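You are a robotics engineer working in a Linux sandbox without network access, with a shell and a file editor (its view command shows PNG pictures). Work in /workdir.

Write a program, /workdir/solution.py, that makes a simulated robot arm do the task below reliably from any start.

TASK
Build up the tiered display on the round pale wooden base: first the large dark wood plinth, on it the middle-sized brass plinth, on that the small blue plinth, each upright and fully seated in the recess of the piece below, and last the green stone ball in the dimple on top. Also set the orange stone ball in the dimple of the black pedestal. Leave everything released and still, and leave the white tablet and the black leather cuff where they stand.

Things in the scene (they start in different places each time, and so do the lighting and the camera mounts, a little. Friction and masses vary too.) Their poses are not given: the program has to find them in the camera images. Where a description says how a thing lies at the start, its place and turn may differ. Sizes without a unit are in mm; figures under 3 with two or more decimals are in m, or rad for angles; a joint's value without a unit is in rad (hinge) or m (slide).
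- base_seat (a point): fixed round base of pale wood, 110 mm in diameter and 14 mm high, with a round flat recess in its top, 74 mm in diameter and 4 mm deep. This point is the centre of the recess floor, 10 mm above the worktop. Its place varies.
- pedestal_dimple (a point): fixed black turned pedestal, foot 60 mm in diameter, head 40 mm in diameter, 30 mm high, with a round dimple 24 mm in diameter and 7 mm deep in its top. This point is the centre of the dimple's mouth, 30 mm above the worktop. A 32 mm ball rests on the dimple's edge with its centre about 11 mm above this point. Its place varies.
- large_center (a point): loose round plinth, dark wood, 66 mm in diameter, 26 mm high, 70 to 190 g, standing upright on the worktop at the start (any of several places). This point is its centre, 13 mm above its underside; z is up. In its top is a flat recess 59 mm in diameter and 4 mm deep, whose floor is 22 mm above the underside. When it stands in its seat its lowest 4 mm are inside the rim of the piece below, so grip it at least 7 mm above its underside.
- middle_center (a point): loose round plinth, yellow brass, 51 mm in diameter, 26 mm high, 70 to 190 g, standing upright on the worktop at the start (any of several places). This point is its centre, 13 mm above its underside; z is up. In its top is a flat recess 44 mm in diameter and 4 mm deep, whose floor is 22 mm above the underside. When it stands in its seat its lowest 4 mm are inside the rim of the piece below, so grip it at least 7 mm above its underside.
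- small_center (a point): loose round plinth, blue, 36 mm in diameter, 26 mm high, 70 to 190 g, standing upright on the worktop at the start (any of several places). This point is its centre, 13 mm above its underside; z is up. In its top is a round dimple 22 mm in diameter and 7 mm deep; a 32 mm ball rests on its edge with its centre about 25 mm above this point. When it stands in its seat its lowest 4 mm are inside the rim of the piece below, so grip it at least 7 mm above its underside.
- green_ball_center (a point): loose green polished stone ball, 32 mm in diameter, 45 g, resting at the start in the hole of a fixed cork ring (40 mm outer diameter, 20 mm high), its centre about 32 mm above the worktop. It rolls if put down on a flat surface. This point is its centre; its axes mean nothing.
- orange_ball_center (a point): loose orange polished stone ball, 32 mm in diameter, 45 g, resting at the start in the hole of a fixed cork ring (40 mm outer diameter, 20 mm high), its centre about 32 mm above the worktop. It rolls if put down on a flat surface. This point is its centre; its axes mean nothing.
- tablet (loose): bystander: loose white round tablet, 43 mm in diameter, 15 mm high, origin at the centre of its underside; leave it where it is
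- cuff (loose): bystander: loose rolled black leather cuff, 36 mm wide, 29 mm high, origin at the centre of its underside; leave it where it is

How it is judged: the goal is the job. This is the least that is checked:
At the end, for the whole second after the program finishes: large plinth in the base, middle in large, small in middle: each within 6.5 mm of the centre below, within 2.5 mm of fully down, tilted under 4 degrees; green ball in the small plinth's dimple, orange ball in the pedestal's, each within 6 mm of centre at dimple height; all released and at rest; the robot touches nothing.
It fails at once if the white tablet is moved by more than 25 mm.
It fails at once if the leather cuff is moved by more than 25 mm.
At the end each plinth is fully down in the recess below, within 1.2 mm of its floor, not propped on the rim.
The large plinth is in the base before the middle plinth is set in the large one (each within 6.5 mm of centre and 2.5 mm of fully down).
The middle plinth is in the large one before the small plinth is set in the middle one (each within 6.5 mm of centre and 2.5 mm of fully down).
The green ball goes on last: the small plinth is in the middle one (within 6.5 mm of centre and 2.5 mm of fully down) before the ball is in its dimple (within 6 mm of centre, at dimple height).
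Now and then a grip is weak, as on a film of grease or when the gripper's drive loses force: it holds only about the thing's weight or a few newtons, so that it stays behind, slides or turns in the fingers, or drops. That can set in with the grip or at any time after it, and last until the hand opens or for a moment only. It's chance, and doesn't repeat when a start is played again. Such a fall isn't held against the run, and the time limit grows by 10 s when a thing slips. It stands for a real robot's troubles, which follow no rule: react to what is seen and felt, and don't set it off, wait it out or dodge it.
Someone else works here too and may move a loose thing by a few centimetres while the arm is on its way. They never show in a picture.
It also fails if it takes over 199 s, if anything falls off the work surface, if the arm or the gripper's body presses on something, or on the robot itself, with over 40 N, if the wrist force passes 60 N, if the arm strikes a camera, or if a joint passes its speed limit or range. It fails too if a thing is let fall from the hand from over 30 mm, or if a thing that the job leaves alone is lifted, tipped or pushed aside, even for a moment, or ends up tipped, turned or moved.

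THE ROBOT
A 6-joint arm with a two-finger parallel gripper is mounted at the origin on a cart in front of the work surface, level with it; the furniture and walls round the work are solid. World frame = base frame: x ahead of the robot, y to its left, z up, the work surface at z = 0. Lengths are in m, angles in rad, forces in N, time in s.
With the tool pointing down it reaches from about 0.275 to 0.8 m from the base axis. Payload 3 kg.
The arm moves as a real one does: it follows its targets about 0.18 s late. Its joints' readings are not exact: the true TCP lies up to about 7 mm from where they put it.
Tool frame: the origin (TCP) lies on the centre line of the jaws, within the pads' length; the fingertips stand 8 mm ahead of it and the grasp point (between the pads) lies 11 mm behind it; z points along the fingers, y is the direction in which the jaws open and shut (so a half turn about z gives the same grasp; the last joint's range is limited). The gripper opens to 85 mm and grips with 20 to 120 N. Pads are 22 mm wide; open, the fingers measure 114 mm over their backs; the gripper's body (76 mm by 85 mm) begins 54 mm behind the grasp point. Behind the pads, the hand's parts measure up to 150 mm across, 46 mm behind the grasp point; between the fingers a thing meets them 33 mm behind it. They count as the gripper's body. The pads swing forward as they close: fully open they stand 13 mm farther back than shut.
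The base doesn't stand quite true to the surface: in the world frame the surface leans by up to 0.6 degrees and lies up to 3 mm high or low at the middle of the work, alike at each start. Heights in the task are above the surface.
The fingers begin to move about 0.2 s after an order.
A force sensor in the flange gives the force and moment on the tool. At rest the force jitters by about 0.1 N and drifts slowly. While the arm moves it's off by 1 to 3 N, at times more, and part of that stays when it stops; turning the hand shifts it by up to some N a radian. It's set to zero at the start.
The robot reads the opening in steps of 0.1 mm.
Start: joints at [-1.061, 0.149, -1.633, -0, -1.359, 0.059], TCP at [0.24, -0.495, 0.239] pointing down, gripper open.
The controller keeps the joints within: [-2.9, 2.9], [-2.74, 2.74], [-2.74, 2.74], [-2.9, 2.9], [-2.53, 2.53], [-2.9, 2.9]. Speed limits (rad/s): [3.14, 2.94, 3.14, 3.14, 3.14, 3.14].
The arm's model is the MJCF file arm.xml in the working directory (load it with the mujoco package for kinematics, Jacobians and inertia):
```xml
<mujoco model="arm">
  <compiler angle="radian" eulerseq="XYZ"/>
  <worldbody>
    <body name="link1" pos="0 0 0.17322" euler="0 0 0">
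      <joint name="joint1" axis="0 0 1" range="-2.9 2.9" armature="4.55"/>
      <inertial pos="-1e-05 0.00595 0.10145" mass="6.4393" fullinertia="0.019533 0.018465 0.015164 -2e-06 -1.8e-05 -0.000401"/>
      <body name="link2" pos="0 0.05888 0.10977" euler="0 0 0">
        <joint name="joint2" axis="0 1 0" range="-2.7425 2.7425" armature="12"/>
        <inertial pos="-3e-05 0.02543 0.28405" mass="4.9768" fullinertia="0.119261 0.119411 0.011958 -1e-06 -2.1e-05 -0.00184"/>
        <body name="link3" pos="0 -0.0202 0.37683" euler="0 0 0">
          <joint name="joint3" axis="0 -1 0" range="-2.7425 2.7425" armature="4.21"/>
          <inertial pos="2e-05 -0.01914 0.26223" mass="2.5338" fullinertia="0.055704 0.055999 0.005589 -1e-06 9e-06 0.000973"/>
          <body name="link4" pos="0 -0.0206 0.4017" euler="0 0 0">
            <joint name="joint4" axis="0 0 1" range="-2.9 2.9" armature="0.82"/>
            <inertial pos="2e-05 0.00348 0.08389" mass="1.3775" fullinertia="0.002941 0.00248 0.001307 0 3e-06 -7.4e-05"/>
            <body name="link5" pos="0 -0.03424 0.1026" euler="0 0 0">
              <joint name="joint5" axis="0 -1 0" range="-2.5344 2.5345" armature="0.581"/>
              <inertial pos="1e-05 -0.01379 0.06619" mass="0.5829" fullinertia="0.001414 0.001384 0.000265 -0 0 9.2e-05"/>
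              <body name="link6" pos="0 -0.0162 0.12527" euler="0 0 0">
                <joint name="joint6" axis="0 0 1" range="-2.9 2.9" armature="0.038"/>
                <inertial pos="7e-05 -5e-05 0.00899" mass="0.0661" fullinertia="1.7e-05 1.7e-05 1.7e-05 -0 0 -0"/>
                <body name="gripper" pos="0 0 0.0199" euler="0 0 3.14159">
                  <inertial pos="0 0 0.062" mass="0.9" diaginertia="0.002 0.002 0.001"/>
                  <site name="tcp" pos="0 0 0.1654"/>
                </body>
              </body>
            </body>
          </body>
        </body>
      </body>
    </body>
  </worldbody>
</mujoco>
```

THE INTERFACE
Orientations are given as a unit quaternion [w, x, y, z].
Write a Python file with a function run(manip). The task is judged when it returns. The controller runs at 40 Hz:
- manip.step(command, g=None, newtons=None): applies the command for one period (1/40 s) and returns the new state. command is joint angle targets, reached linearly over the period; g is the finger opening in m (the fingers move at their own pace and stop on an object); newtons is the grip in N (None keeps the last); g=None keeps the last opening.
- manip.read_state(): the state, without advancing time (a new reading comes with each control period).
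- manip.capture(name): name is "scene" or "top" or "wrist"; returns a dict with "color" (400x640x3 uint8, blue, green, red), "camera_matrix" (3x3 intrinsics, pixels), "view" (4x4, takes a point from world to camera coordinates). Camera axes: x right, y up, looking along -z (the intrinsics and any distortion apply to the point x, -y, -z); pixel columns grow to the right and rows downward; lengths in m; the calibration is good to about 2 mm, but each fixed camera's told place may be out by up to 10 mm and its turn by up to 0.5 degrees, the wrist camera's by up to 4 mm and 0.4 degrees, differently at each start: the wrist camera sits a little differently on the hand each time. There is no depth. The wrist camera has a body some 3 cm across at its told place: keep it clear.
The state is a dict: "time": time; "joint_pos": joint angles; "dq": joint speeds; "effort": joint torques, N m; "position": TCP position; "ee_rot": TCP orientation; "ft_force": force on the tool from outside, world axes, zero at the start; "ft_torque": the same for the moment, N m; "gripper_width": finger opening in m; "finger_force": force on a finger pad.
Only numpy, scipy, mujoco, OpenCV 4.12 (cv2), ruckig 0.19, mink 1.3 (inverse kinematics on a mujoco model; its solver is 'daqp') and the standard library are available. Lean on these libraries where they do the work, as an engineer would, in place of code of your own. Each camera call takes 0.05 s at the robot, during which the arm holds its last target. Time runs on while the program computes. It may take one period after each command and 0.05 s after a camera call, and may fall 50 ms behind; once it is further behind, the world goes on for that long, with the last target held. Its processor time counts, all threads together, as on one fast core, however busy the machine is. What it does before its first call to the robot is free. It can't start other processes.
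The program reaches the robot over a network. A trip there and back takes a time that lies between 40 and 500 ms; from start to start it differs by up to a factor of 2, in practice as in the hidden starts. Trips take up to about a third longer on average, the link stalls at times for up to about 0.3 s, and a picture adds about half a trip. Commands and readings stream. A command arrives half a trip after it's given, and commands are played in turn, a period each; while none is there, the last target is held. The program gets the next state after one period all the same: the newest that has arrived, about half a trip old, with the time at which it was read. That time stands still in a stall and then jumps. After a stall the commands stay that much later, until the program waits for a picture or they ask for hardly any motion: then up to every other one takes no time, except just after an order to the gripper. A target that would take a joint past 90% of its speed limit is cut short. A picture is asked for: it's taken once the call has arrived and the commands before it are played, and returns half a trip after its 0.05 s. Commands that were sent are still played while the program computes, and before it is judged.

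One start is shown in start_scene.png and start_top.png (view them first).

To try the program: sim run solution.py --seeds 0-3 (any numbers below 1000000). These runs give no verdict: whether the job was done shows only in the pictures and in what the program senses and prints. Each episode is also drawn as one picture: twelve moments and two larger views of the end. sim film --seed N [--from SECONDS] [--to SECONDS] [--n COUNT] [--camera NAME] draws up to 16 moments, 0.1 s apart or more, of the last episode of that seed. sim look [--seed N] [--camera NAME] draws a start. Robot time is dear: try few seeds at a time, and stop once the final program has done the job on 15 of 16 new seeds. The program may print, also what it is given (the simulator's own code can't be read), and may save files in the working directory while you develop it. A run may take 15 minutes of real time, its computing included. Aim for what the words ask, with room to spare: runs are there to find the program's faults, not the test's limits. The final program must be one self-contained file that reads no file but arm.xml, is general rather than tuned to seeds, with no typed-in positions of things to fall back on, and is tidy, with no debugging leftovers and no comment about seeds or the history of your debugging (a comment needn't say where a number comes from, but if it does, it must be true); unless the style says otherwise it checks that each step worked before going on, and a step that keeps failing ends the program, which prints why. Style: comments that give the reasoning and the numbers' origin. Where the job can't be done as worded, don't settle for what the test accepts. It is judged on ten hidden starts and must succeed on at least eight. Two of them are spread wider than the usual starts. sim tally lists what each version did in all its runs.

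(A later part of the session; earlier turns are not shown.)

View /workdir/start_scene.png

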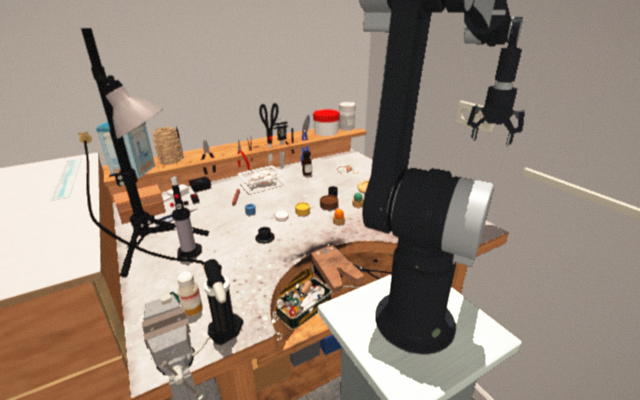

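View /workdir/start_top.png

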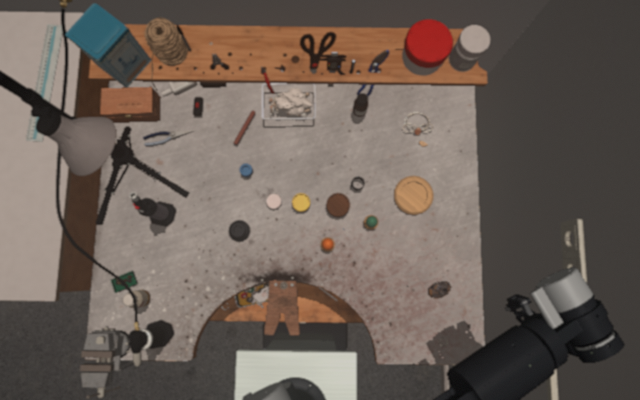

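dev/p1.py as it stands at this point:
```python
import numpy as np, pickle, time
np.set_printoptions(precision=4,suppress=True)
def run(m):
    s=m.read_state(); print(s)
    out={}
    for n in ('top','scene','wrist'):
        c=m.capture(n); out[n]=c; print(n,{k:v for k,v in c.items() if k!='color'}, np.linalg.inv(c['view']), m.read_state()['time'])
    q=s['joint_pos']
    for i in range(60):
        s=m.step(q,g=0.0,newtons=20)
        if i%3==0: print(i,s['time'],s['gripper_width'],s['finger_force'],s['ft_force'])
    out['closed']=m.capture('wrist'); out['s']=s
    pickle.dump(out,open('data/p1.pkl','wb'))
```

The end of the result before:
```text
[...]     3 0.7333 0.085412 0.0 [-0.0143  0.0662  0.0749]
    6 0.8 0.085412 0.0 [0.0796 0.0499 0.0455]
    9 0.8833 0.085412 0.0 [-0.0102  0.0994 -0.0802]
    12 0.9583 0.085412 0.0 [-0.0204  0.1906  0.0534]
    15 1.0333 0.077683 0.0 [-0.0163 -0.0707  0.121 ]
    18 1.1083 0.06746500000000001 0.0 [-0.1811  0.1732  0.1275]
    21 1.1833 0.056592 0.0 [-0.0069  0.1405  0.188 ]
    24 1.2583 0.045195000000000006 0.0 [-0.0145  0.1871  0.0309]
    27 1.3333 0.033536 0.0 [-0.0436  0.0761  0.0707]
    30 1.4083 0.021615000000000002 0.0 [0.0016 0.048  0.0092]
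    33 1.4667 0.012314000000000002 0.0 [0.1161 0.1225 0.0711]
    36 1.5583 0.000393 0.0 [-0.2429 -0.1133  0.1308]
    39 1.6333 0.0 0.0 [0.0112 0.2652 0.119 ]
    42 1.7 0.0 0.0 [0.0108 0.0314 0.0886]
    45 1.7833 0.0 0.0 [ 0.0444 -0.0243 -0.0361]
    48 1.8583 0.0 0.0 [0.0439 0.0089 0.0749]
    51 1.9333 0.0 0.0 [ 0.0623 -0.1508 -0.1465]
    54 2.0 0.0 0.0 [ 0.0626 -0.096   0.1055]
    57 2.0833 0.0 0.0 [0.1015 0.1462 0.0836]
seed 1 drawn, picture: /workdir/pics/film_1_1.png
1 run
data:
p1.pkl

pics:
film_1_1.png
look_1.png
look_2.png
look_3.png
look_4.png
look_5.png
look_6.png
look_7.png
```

```bash
cd /workdir; cat > dev/a1.py <<'E'
import pickle,numpy as np,cv2
from scipy.spatial.transform import Rotation as R
np.set_printoptions(precision=4,suppress=True)
d=pickle.load(open('data/p1.pkl','rb'));s=d['s']
T=np.eye(4);T[:3,:3]=R.from_quat(s['ee_rot'],scalar_first=True).as_matrix();T[:3,3]=s['position']
print(T,np.linalg.inv(T)@np.linalg.inv(d['closed']['view']),np.linalg.inv(T)@np.linalg.inv(d['wrist']['view']))
c=d['top']
xs=np.arange(0.95,0.05,-.001);ys=np.arange(0.6,-0.65,-.001)
X,Y=np.meshgrid(xs,ys,indexing='ij')
P=np.stack([X,Y,0*X+.0,1+0*X],-1)@c['view'].T
K=c['camera_matrix']
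u=K[0,0]*P[...,0]/-P[...,2]+K[0,2];v=K[1,1]*P[...,1]/P[...,2]+K[1,2]
im=cv2.remap(c['color'],u.astype('f4'),v.astype('f4'),cv2.INTER_CUBIC)
for x in np.arange(.1,.95,.1): r=int((0.95-x)*1000);cv2.line(im,(0,r),(1250,r),(255,255,0),1);cv2.putText(im,f'{x:.1f}',(0,r),0,.5,(0,255,255))
for y in np.arange(-.6,.6,.1): r=int((0.6-y)*1000);cv2.line(im,(r,0),(r,900),(255,255,0),1);cv2.putText(im,f'{y:.1f}',(r,20),0,.5,(0,255,255))
cv2.imwrite('m.png',im)
cv2.imwrite('m2.png',cv2.resize(np.vstack([d['wrist']['color'],d['closed']['color']]),None,fx=1.5,fy=1.5))
E
python dev/a1.py
```

View /workdir/m.png

View /workdir/m2.png

```text
[[ 0.4357 -0.9001 -0.0004  0.2396]
 [-0.9001 -0.4357  0.001  -0.4948]
 [-0.0011 -0.     -1.      0.2387]
 [ 0.      0.      0.      1.    ]] [[ 0.0012  0.9609  0.2769  0.0698]
 [ 1.     -0.001  -0.0008  0.0059]
 [-0.0005  0.2769 -0.9609 -0.1357]
 [ 0.      0.      0.      1.    ]] [[ 0.0012  0.9609  0.2769  0.0698]
 [ 1.     -0.001  -0.0008  0.0059]
 [-0.0005  0.2769 -0.9609 -0.1357]
 [ 0.      0.      0.      1.    ]]
```

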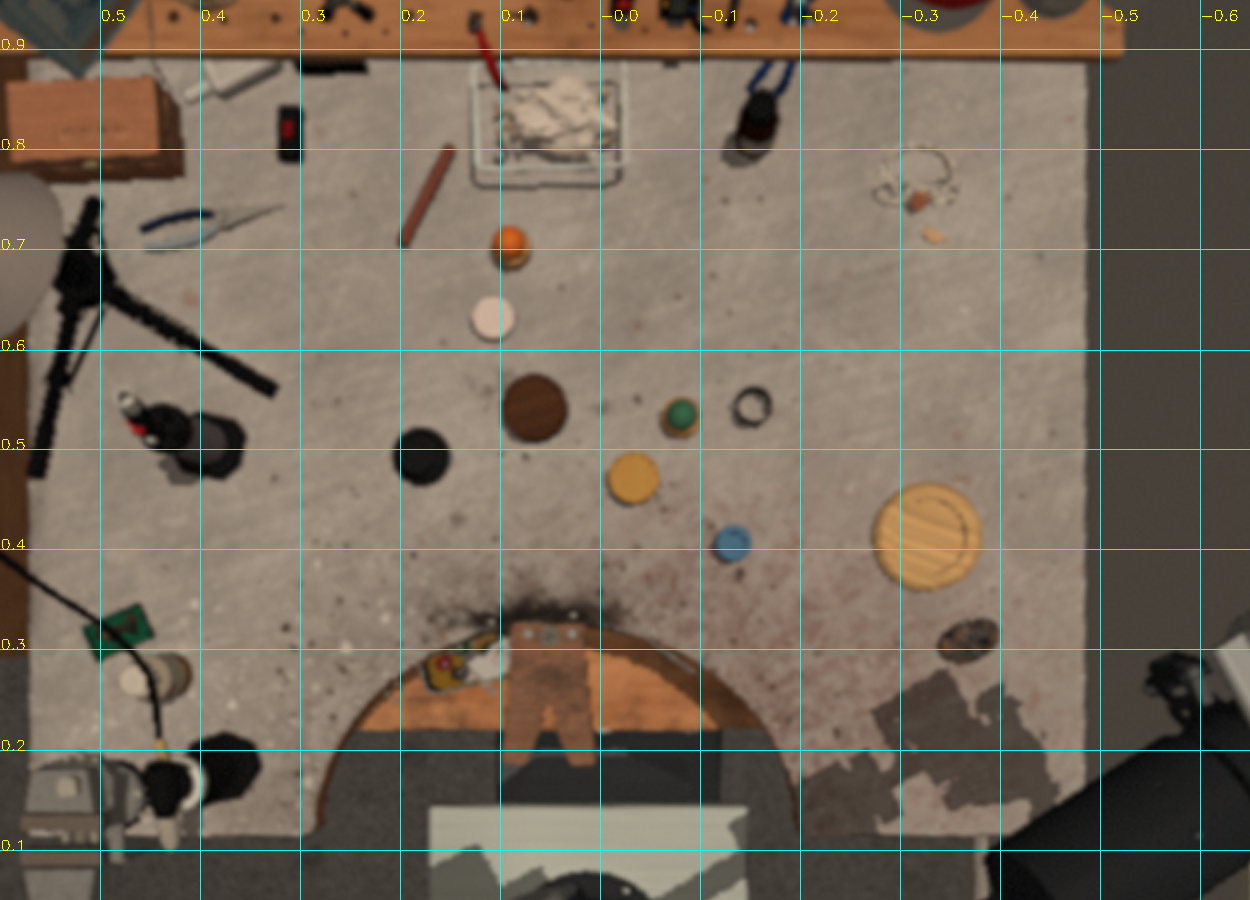

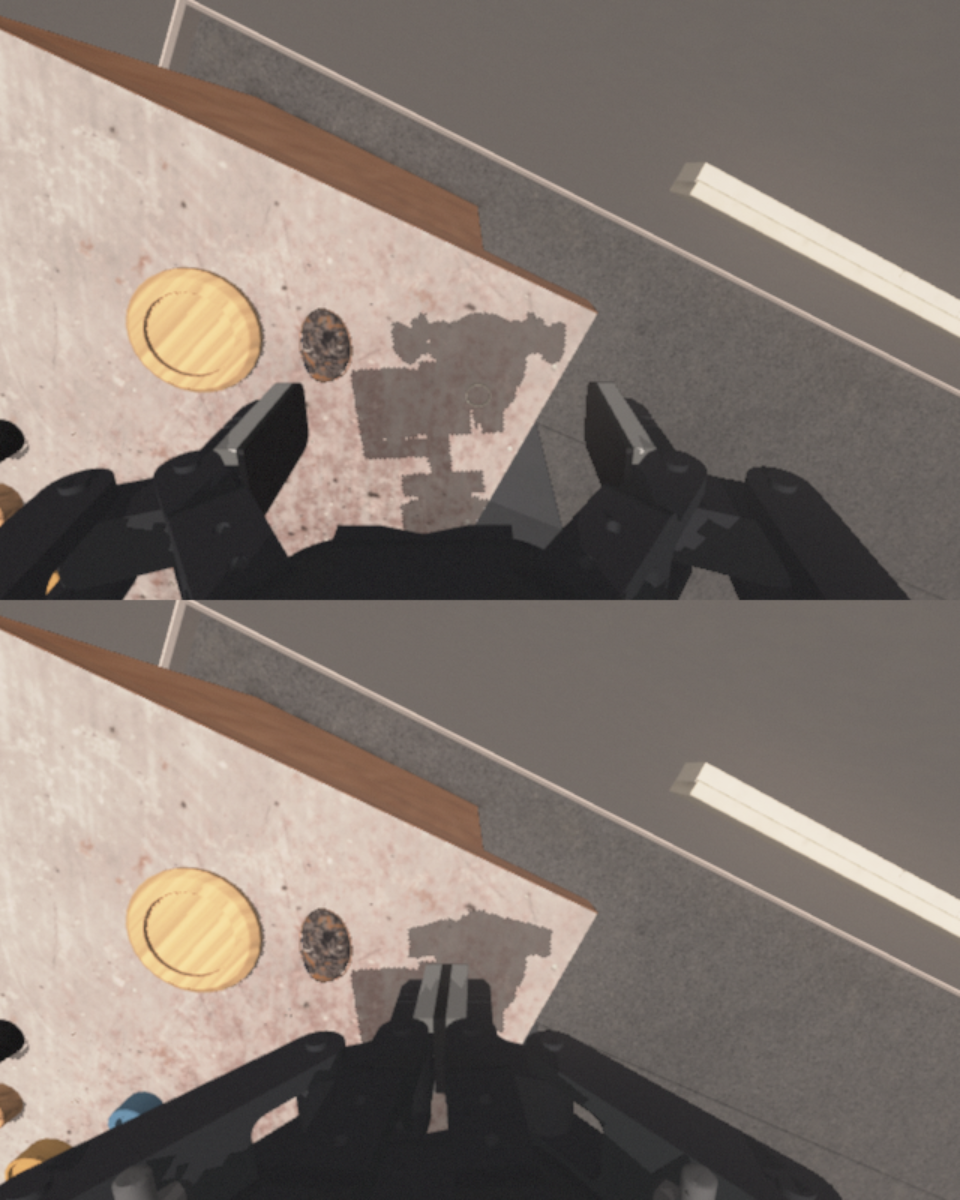

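```bash
cd /workdir; cat > dev/base.py <<'E'
import numpy as np, pickle, time, mujoco, mink, cv2
from scipy.spatial.transform import Rotation as Rot
np.set_printoptions(precision=4,suppress=True,linewidth=160)
model=mujoco.MjModel.from_xml_path('arm.xml')
cfg=mink.Configuration(model)
task=mink.FrameTask('tcp','site',1.0,1.0)
def Rz(yaw): return Rot.from_euler('z',yaw).as_matrix()@np.diag([1,-1,-1.])
def ik(p,yaw,q):
    cfg.update(q); task.set_target(mink.SE3.from_rotation_and_translation(mink.SO3.from_matrix(Rz(yaw)),np.array(p)))
    for i in range(3):
        v=mink.solve_ik(cfg,[task],1.0,'daqp',damping=1e-8); cfg.integrate_inplace(v,1.0)
    return cfg.q.copy()
class A:
    def __init__(s,m):
        s.m=m; s.s=m.read_state(); s.q=s.s['joint_pos'].copy(); R=Rot.from_quat(s.s['ee_rot'],scalar_first=True).as_matrix()
        s.x=np.r_[s.s['position'],np.arctan2(R[1,0],R[0,0])]; s.log=[]; s.pics=[]
    def step(s,x,**k):
        s.x=np.array(x); s.q=ik(x[:3],x[3],s.q); s.s=s.m.step(s.q,**k); s.log.append((s.x,s.q,s.s))
    def move(s,x,T=None):
        x=np.array(x,float);x0=s.x.copy()
        T=T or max(0.7,np.linalg.norm((x-x0)[:3])/0.22,abs(x[3]-x0[3])/1.0)
        n=int(T*40)
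        for i in range(1,n+1):
            u=i/n; s.step(x0+(x-x0)*(10*u**3-15*u**4+6*u**5))
    def wait(s,T,**k):
        for i in range(int(T*40)): s.step(s.x,**k)
    def pic(s,tag,cam='wrist'):
        c=s.m.capture(cam); s.wait(0.1); s.pics.append((tag,c,s.s,s.x.copy()))
E
cat dev/base.py > dev/p2.py; cat >> dev/p2.py <<'E'
def run(m):
    a=A(m); a.pic('top','top')
    def v(tag,*x): a.move(x); a.wait(0.5); a.pic(tag)
    v('ov',.5,-.25,.22,-.4)
    v('ov',.52,.05,.22,0)
    for yaw in (0,1.57,-1.57): v('large',.54,.065,.09,yaw)
    v('large',.54,.065,.05,0)
    v('ped',.49,.18,.08,0)
    v('orange',.69,.09,.09,0)
    v('brass',.47,-.035,.08,0)
    v('green',.525,-.08,.09,0)
    v('blue',.405,-.13,.08,0)
    for yaw in (0,1.2,-1.9): v('base',.41,-.325,.09,yaw)
    a.move([.58,-.28,.09,0]); a.wait(.8,g=0,newtons=40);a.move([.58,-.28,.025,0]);a.wait(.5)
    f0=a.s['ft_force'].copy(); n0=len(a.log)
    while a.s['ft_force'][2]-f0[2]<6 and a.x[2]>-0.005: a.step(a.x-[0,0,.004/40,0])
    a.wait(.5);a.pic('touch')
    for x,q,s in a.log[-70::3]: print(x[2],s['time'],s['position'],s['ft_force'])
    a.move([.58,-.28,.05,0])
    pickle.dump((a.log,a.pics),open('data/p2.pkl','wb'))
E
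sim run dev/p2.py --seeds 1
cat > dev/a2.py <<'E'
import pickle,numpy as np,cv2
from scipy.spatial.transform import Rotation as R
np.set_printoptions(precision=4,suppress=True,linewidth=160)
log,pics=pickle.load(open('data/p2.pkl','rb'))
for tag,c,s,x in pics[1:]:
    T=np.eye(4);T[:3,:3]=R.from_quat(s['ee_rot'],scalar_first=True).as_matrix();T[:3,3]=s['position']
    M=np.linalg.inv(T)@np.linalg.inv(c['view']);print(tag,s['time'],M[:3,3],R.from_matrix(M[:3,:3]).as_rotvec(),s['position']-x[:3],s['ft_force'])
im=[p[1]['color'] for p in pics[1:]]
cv2.imwrite('m.png',np.vstack([np.hstack(im[i:i+3]) for i in range(0,15,3)]))
E
python dev/a2.py
```

View /workdir/m.png

```text
seed 1: ran (43.38 s)
  peaks (forces smoothed over 0.04 s; joint_speed as a share of its limit): {'wrist_N': 19.38, 'joint_speed': 0.59}
  printed:
    0.008700000000000093 39.2833 [ 0.5797 -0.2798  0.0096] [1.569  4.8842 0.4119]
    0.008400000000000095 39.3583 [ 0.5797 -0.2798  0.0093] [1.8228 4.9938 0.3143]
    0.008100000000000097 39.425 [ 0.5798 -0.2798  0.0091] [1.7925 4.7853 0.2817]
    0.007800000000000098 39.5 [ 0.5798 -0.2798  0.0088] [1.6058 4.7011 0.4098]
    0.007500000000000097 39.5833 [ 0.5798 -0.2798  0.0085] [1.9194 4.7179 0.5246]
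    0.007200000000000096 39.6583 [ 0.5799 -0.2798  0.0083] [1.7988 4.727  0.413 ]
    0.006900000000000095 39.725 [ 0.5799 -0.2798  0.008 ] [1.9218 4.9686 0.4321]
    0.0066000000000000945 39.7917 [ 0.5799 -0.2799  0.0078] [2.0769 5.1039 0.3977]
    0.006300000000000094 39.85 [ 0.5799 -0.2799  0.0076] [1.7368 4.9156 0.2686]
    0.006000000000000093 39.9583 [ 0.58   -0.2799  0.0072] [1.7737 4.604  0.345 ]
    0.005700000000000092 40.0333 [ 0.58   -0.2799  0.0069] [2.0849 4.6817 0.4208]
    0.005400000000000091 40.1083 [ 0.58   -0.2799  0.0067] [1.5375 4.702  0.4199]
    0.005100000000000091 40.1833 [ 0.58   -0.2799  0.0065] [1.7737 4.7723 0.2465]
    0.00480000000000009 40.2583 [ 0.5801 -0.2799  0.0063] [1.6708 4.99   0.7642]
    0.004500000000000089 40.325 [ 0.5801 -0.2799  0.0061] [1.6711 4.9896 0.2506]
    0.004200000000000088 40.4083 [ 0.5801 -0.2799  0.006 ] [0.549  5.2898 6.6814]
    0.004200000000000088 40.475 [ 0.5801 -0.2799  0.006 ] [0.4043 5.5677 7.794 ]
    0.004200000000000088 40.55 [ 0.5801 -0.2799  0.0059] [ 0.2987  5.813  11.0701]
    0.004200000000000088 40.6333 [ 0.5801 -0.2799  0.0059] [ 0.0221  6.0057 14.1272]
    0.004200000000000088 40.7083 [ 0.5801 -0.2799  0.0059] [-2.5324  7.1895 18.0334]
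    0.004200000000000088 40.7833 [ 0.5801 -0.2799  0.0059] [-2.5271  7.0089 18.9321]
    0.004200000000000088 40.8583 [ 0.5801 -0.2799  0.0059] [-2.6423  6.9633 19.2626]
    0.004200000000000088 41.175 [ 0.5801 -0.28    0.0059] [-2.4997  7.0359 19.11  ]
    0.004200000000000088 41.2417 [ 0.5802 -0.28    0.0059] [-2.6068  7.0391 19.0176]
seed 1 drawn, picture: /workdir/pics/film_2_1.png
1 run
ov 2.7417 [ 0.0696  0.0062 -0.1358] [2.0715 2.0701 0.2918] [-0.0001 -0.      0.    ] [ 1.3672  2.7629 -0.2201]
ov 4.9333 [ 0.0697  0.0059 -0.1357] [2.072  2.0696 0.2917] [ 0.0003 -0.0004 -0.    ] [1.4467 4.5181 0.0132]
large 6.4667 [ 0.07    0.0059 -0.1361] [2.0722 2.07   0.2913] [0.0004 0.0001 0.0008] [1.6133 5.0124 0.1882]
large 8.875 [ 0.0698  0.0059 -0.1357] [2.0717 2.0699 0.2917] [-0.      0.     -0.0002] [-3.7384  8.4365  0.5375]
large 12.8417 [ 0.0698  0.0059 -0.1357] [2.072  2.0697 0.2917] [-0.      0.0001 -0.0002] [-1.6412 -0.641   0.4209]
large 15.225 [ 0.0698  0.0059 -0.1359] [2.0719 2.0701 0.2915] [-0.0003 -0.     -0.0002] [1.8865 4.8284 0.4479]
ped 16.7667 [ 0.0699  0.0059 -0.1354] [2.072  2.0693 0.2917] [ 0.0001 -0.0002 -0.0001] [ 1.7903  4.4858 -0.0426]
orange 18.5833 [ 0.0695  0.0053 -0.1362] [2.0729 2.0691 0.2913] [-0.0002  0.0001  0.0001] [1.6025 4.9219 0.1958]
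brass 20.575 [ 0.07    0.0058 -0.1355] [2.0718 2.0691 0.2923] [ 0.0001  0.0001 -0.    ] [ 2.1146  4.8849 -0.2687]
green 22.1083 [ 0.0697  0.0059 -0.1359] [2.0721 2.0699 0.2912] [-0.      0.0001 -0.    ] [ 1.6872  5.1639 -0.0529]
blue 23.65 [ 0.0701  0.0059 -0.1355] [2.0718 2.069  0.2927] [0.0001 0.0001 0.    ] [2.0712 4.8872 0.0914]
base 25.375 [ 0.0696  0.0058 -0.1359] [2.072  2.0699 0.2907] [0.0003 0.0005 0.    ] [ 1.7748  5.195  -0.0656]
base 27.425 [ 0.0698  0.0059 -0.1357] [2.0718 2.0698 0.2917] [-0.0002 -0.0002 -0.    ] [-1.8022  8.7731 -0.0441]
base 31.325 [ 0.0698  0.0059 -0.1357] [2.072  2.0697 0.2917] [-0.0001 -0.0002 -0.    ] [-3.3581 -0.2636 -0.0068]
touch 41.2417 [ 0.0698  0.0059 -0.1357] [2.0719 2.0697 0.2917] [0.0002 0.     0.0017] [-2.6068  7.0391 19.0176]
```

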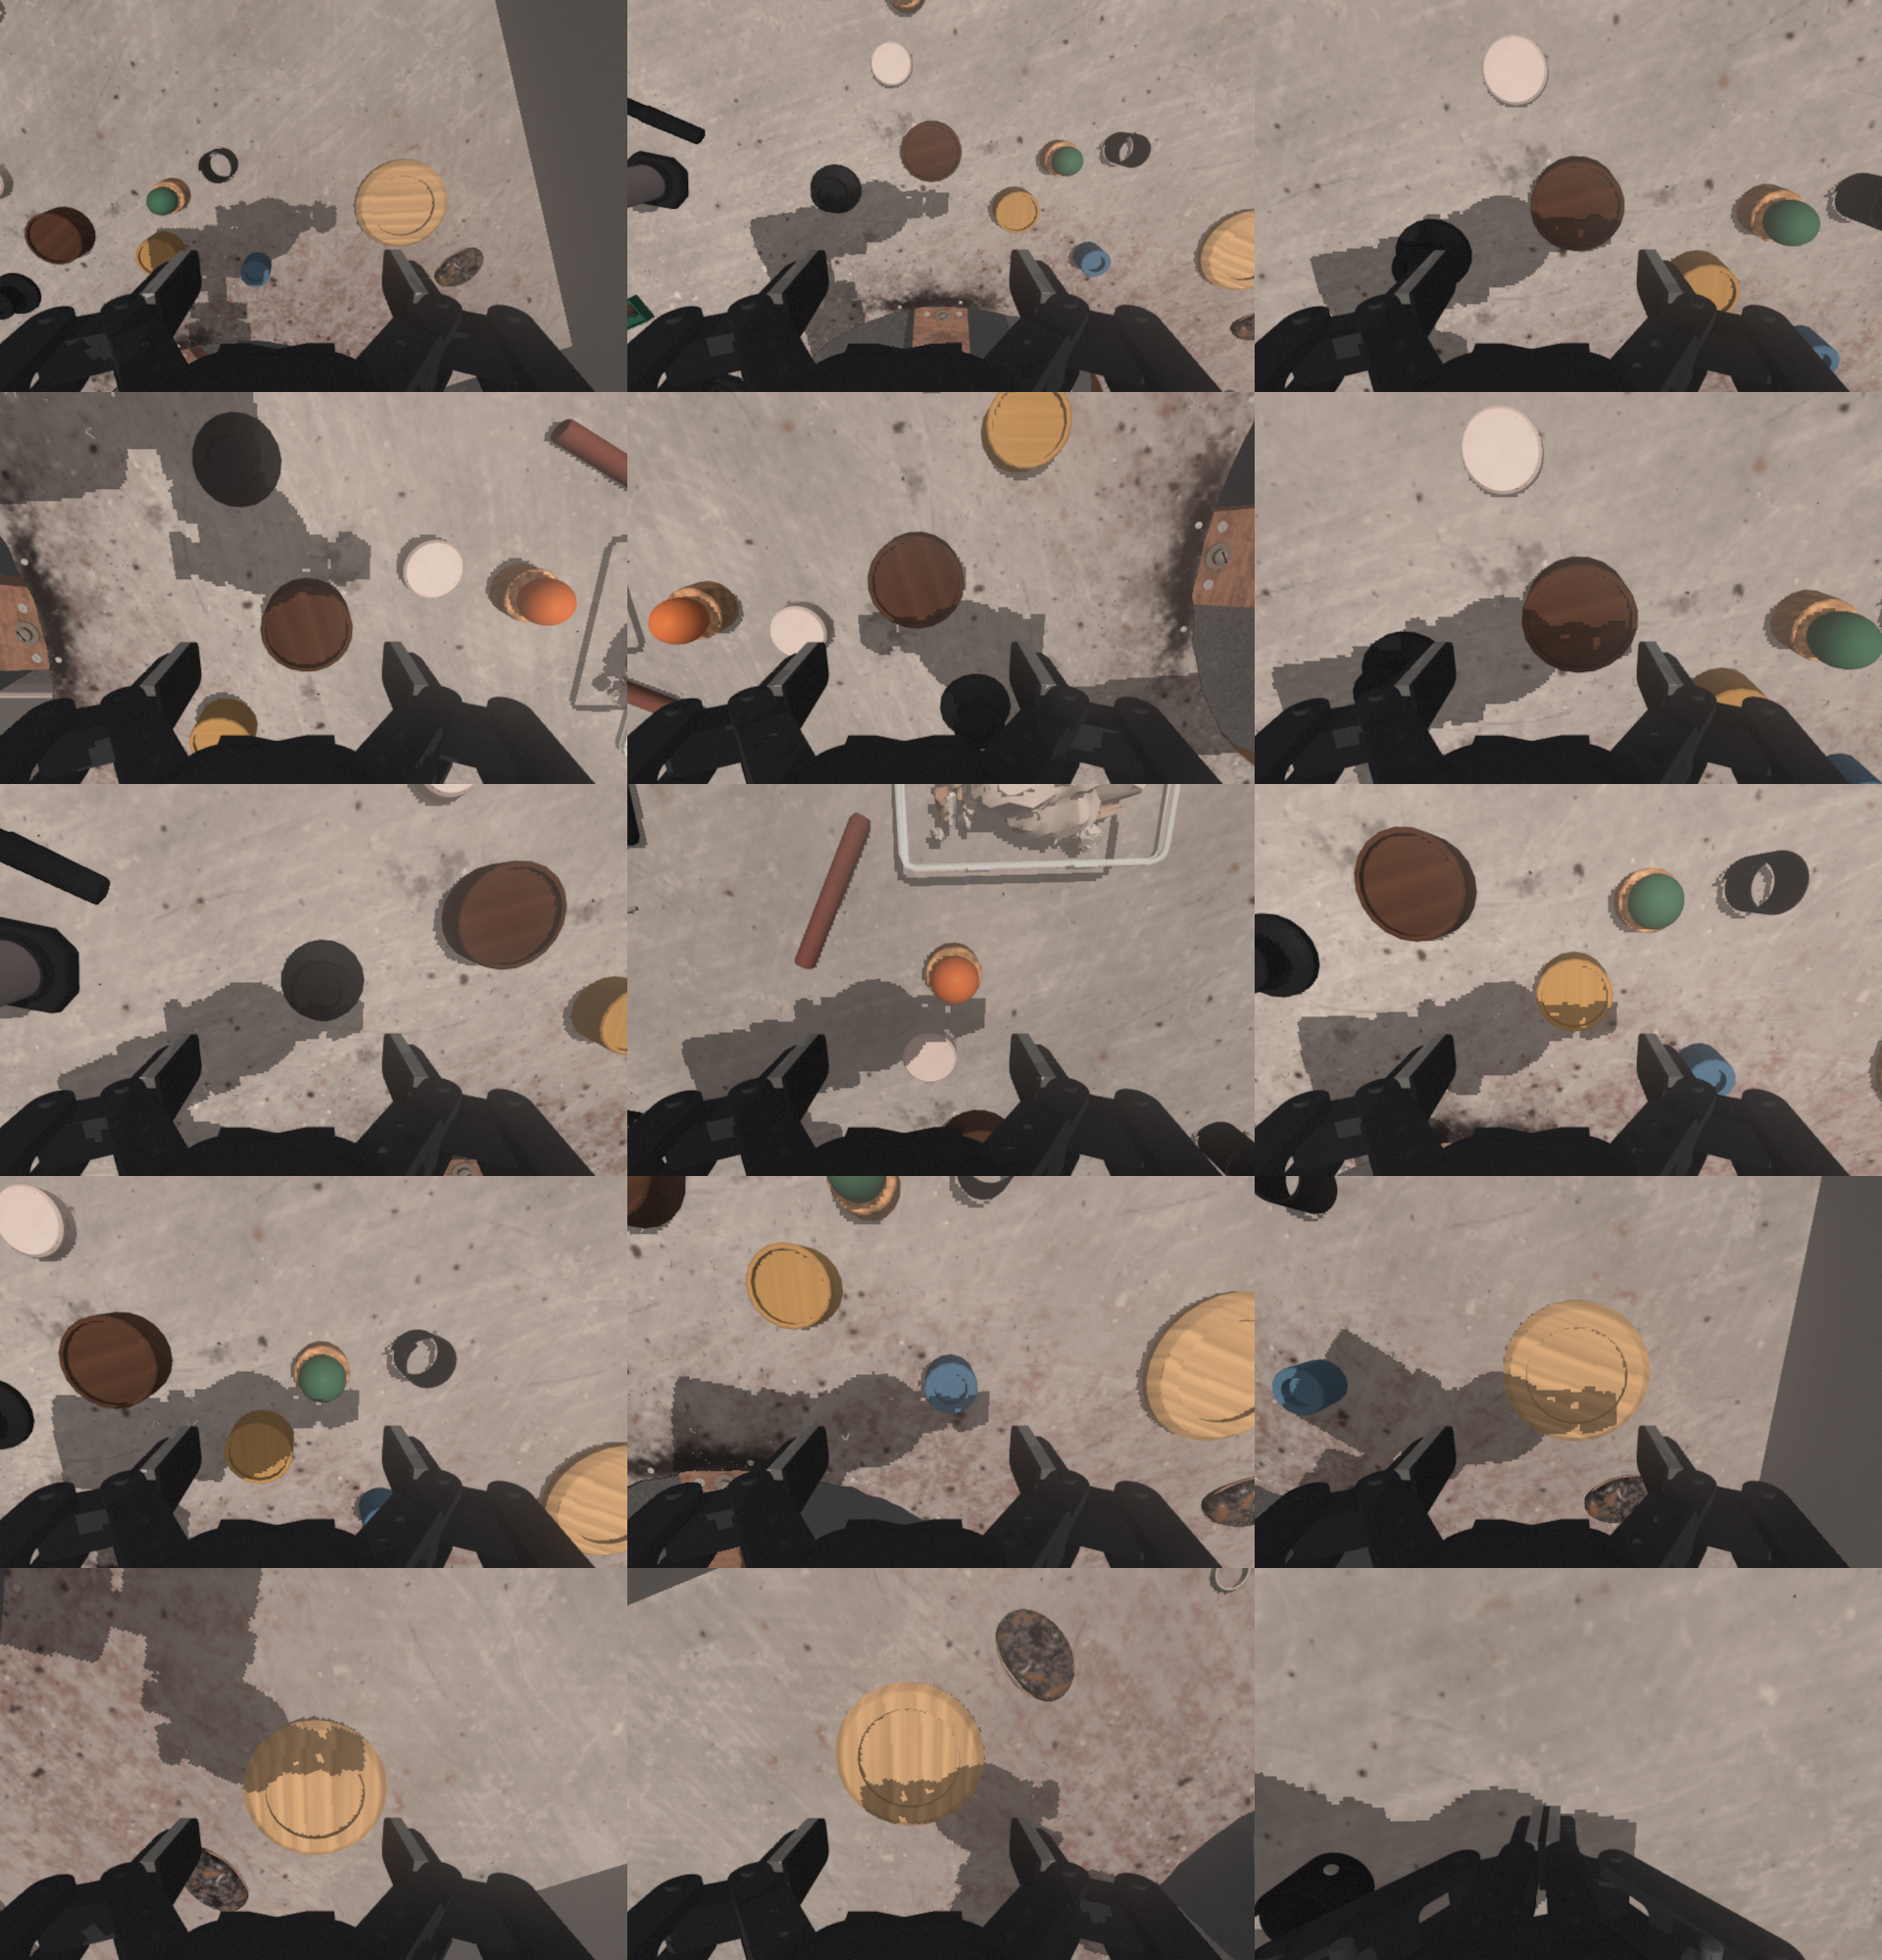

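```bash
cd /workdir; cat > dev/a3.py <<'E'
import pickle,numpy as np,cv2
log,pics=pickle.load(open('data/p2.pkl','rb'))
L=[(3,330,207),(6,330,225),(7,328,200),(8,330,195),(9,325,210),(10,328,200),(11,330,212),(12,328,200),(5,350,80),(11,560,190),(9,540,105),(1,40,290)]
o=[]
for i,u,v in L:
    c=cv2.getRectSubPix(pics[i][1]['color'],(150,150),(u-.5,v-.5)); o.append(cv2.resize((255*(c/255.)**.7).astype('u1'),None,fx=3,fy=3,interpolation=cv2.INTER_NEAREST))
cv2.imwrite('m.png',np.vstack([np.hstack(o[i:i+4]) for i in (0,4,8)]))
print(pics[3][1]['color'][200,270:290]);print(pics[9][1]['color'][205,355:372]);print(pics[12][1]['color'][180,395:410])
E
python dev/a3.py; for s in $(seq 7 40); do sim look --seed $s --camera top; done | tail -1
```

View /workdir/m.png

```text
[[148 159 172]
 [147 157 171]
 [147 156 171]
 [148 157 172]
 [148 158 173]
 [147 158 172]
 [147 157 171]
 [147 157 171]
 [124 133 145]
 [ 89  94 102]
 [ 88  94 102]
 [ 79  85  96]
 [ 59  67  83]
 [ 42  53  75]
 [ 51  62  86]
 [ 49  61  86]
 [ 51  61  87]
 [ 49  61  86]
 [ 50  62  87]
 [ 51  63  87]]
[[ 99 153 204]
 [ 87 131 174]
 [ 74 106 138]
 [ 89 135 179]
 [ 99 153 204]
 [100 154 205]
 [ 97 151 200]
 [ 97 147 194]
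 [113 147 185]
 [138 154 178]
 [145 156 176]
 [142 152 172]
 [145 155 175]
 [149 160 179]
 [151 164 183]
 [155 167 187]
 [158 169 189]]
[[112 153 196]
 [111 152 194]
 [112 154 194]
 [113 153 194]
 [110 148 189]
 [108 144 181]
 [120 143 169]
 [129 140 158]
 [127 137 154]
 [124 135 153]
 [127 137 155]
 [130 141 157]
 [132 143 160]
 [131 142 160]
 [132 143 161]]
picture: /workdir/pics/look_41.png
```

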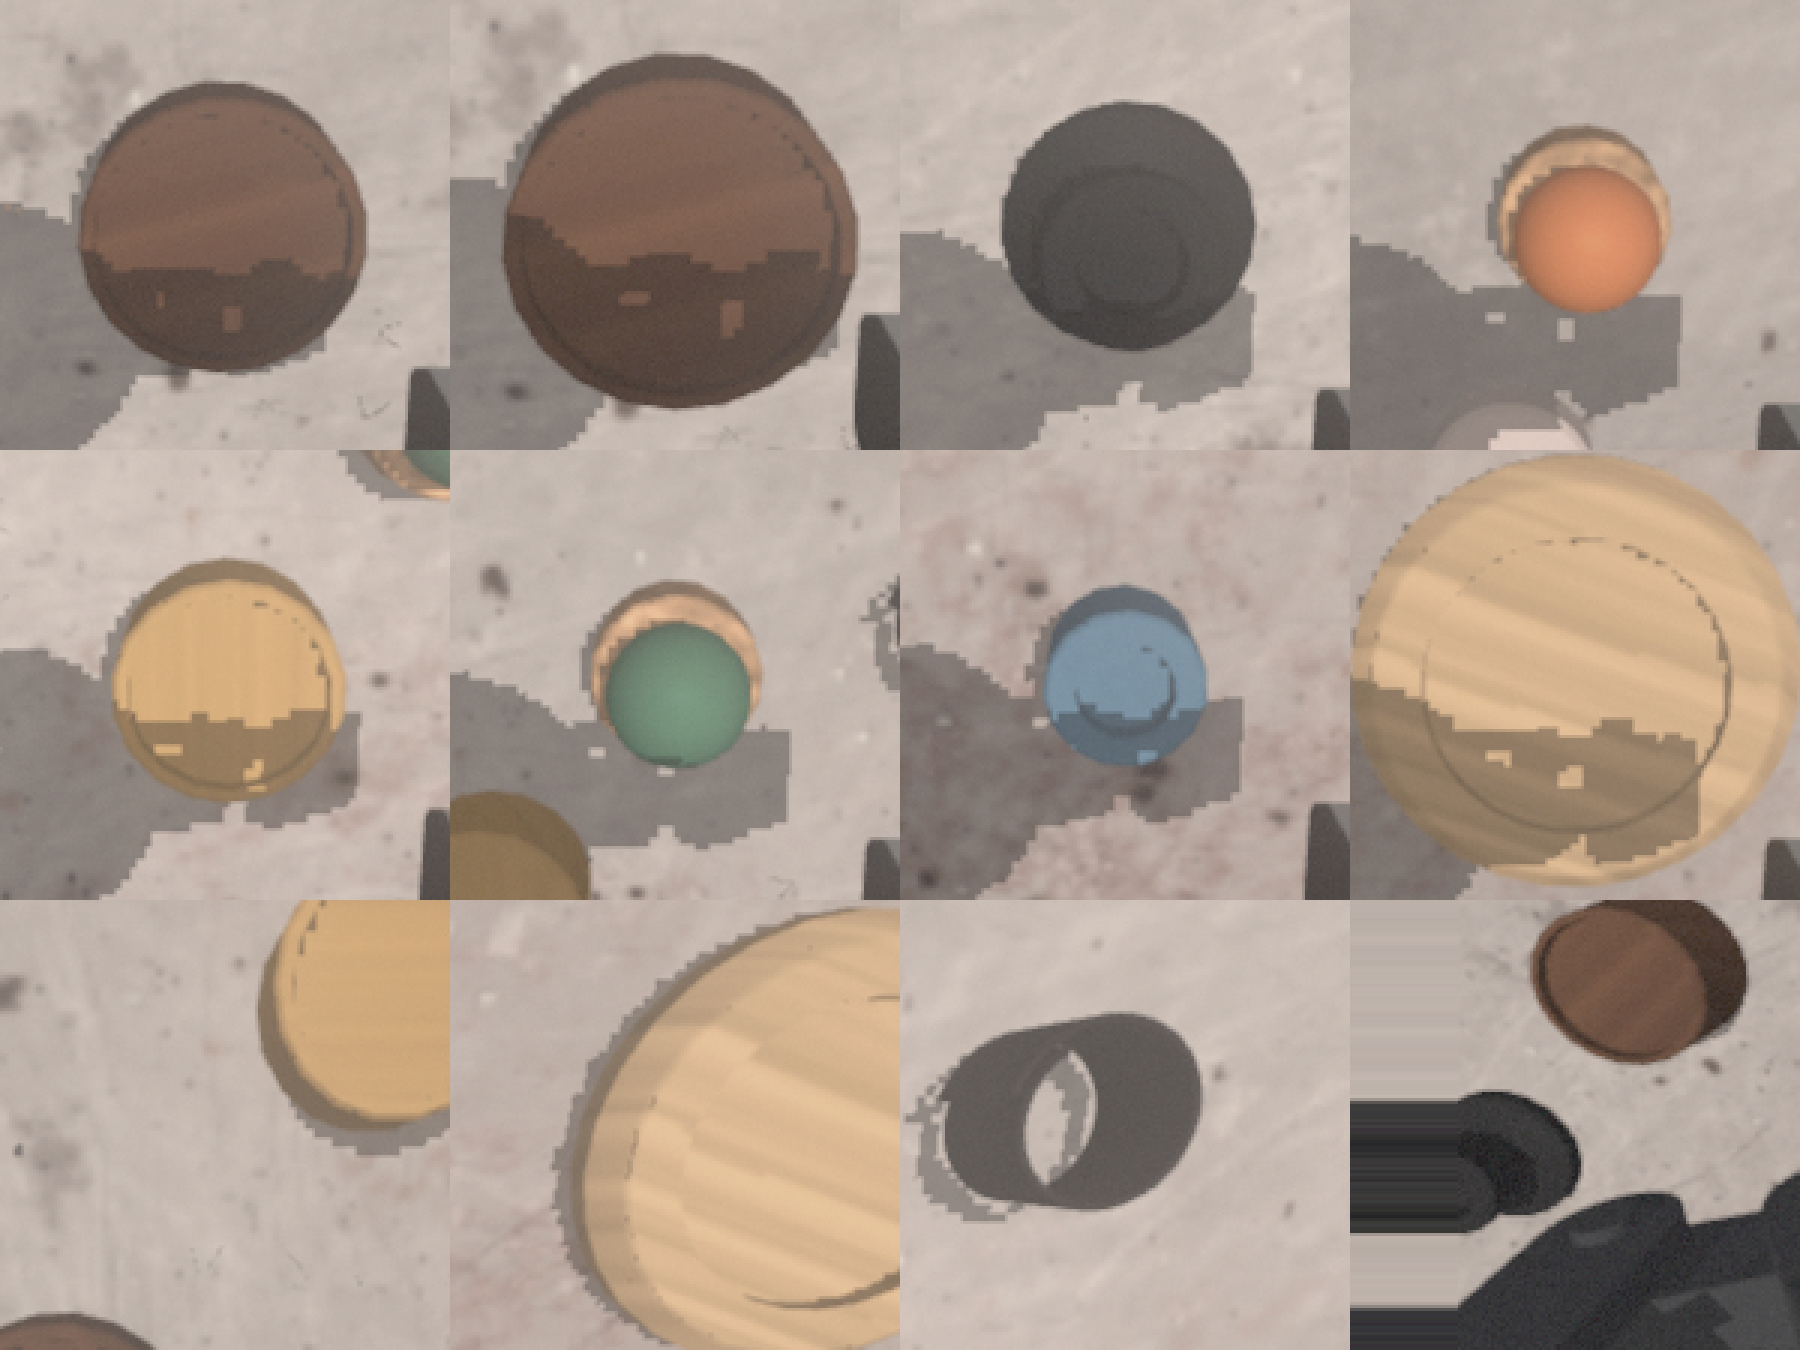

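```bash
cd /workdir; python -c "
import cv2,numpy as np
im=[cv2.imread(f'pics/look_{i}.png')[70:310,170:500] for i in list(range(8,42))+[1,2]]
cv2.imwrite('m.png',np.vstack([np.hstack(im[i:i+6]) for i in range(0,36,6)]))"
```

View /workdir/m.png

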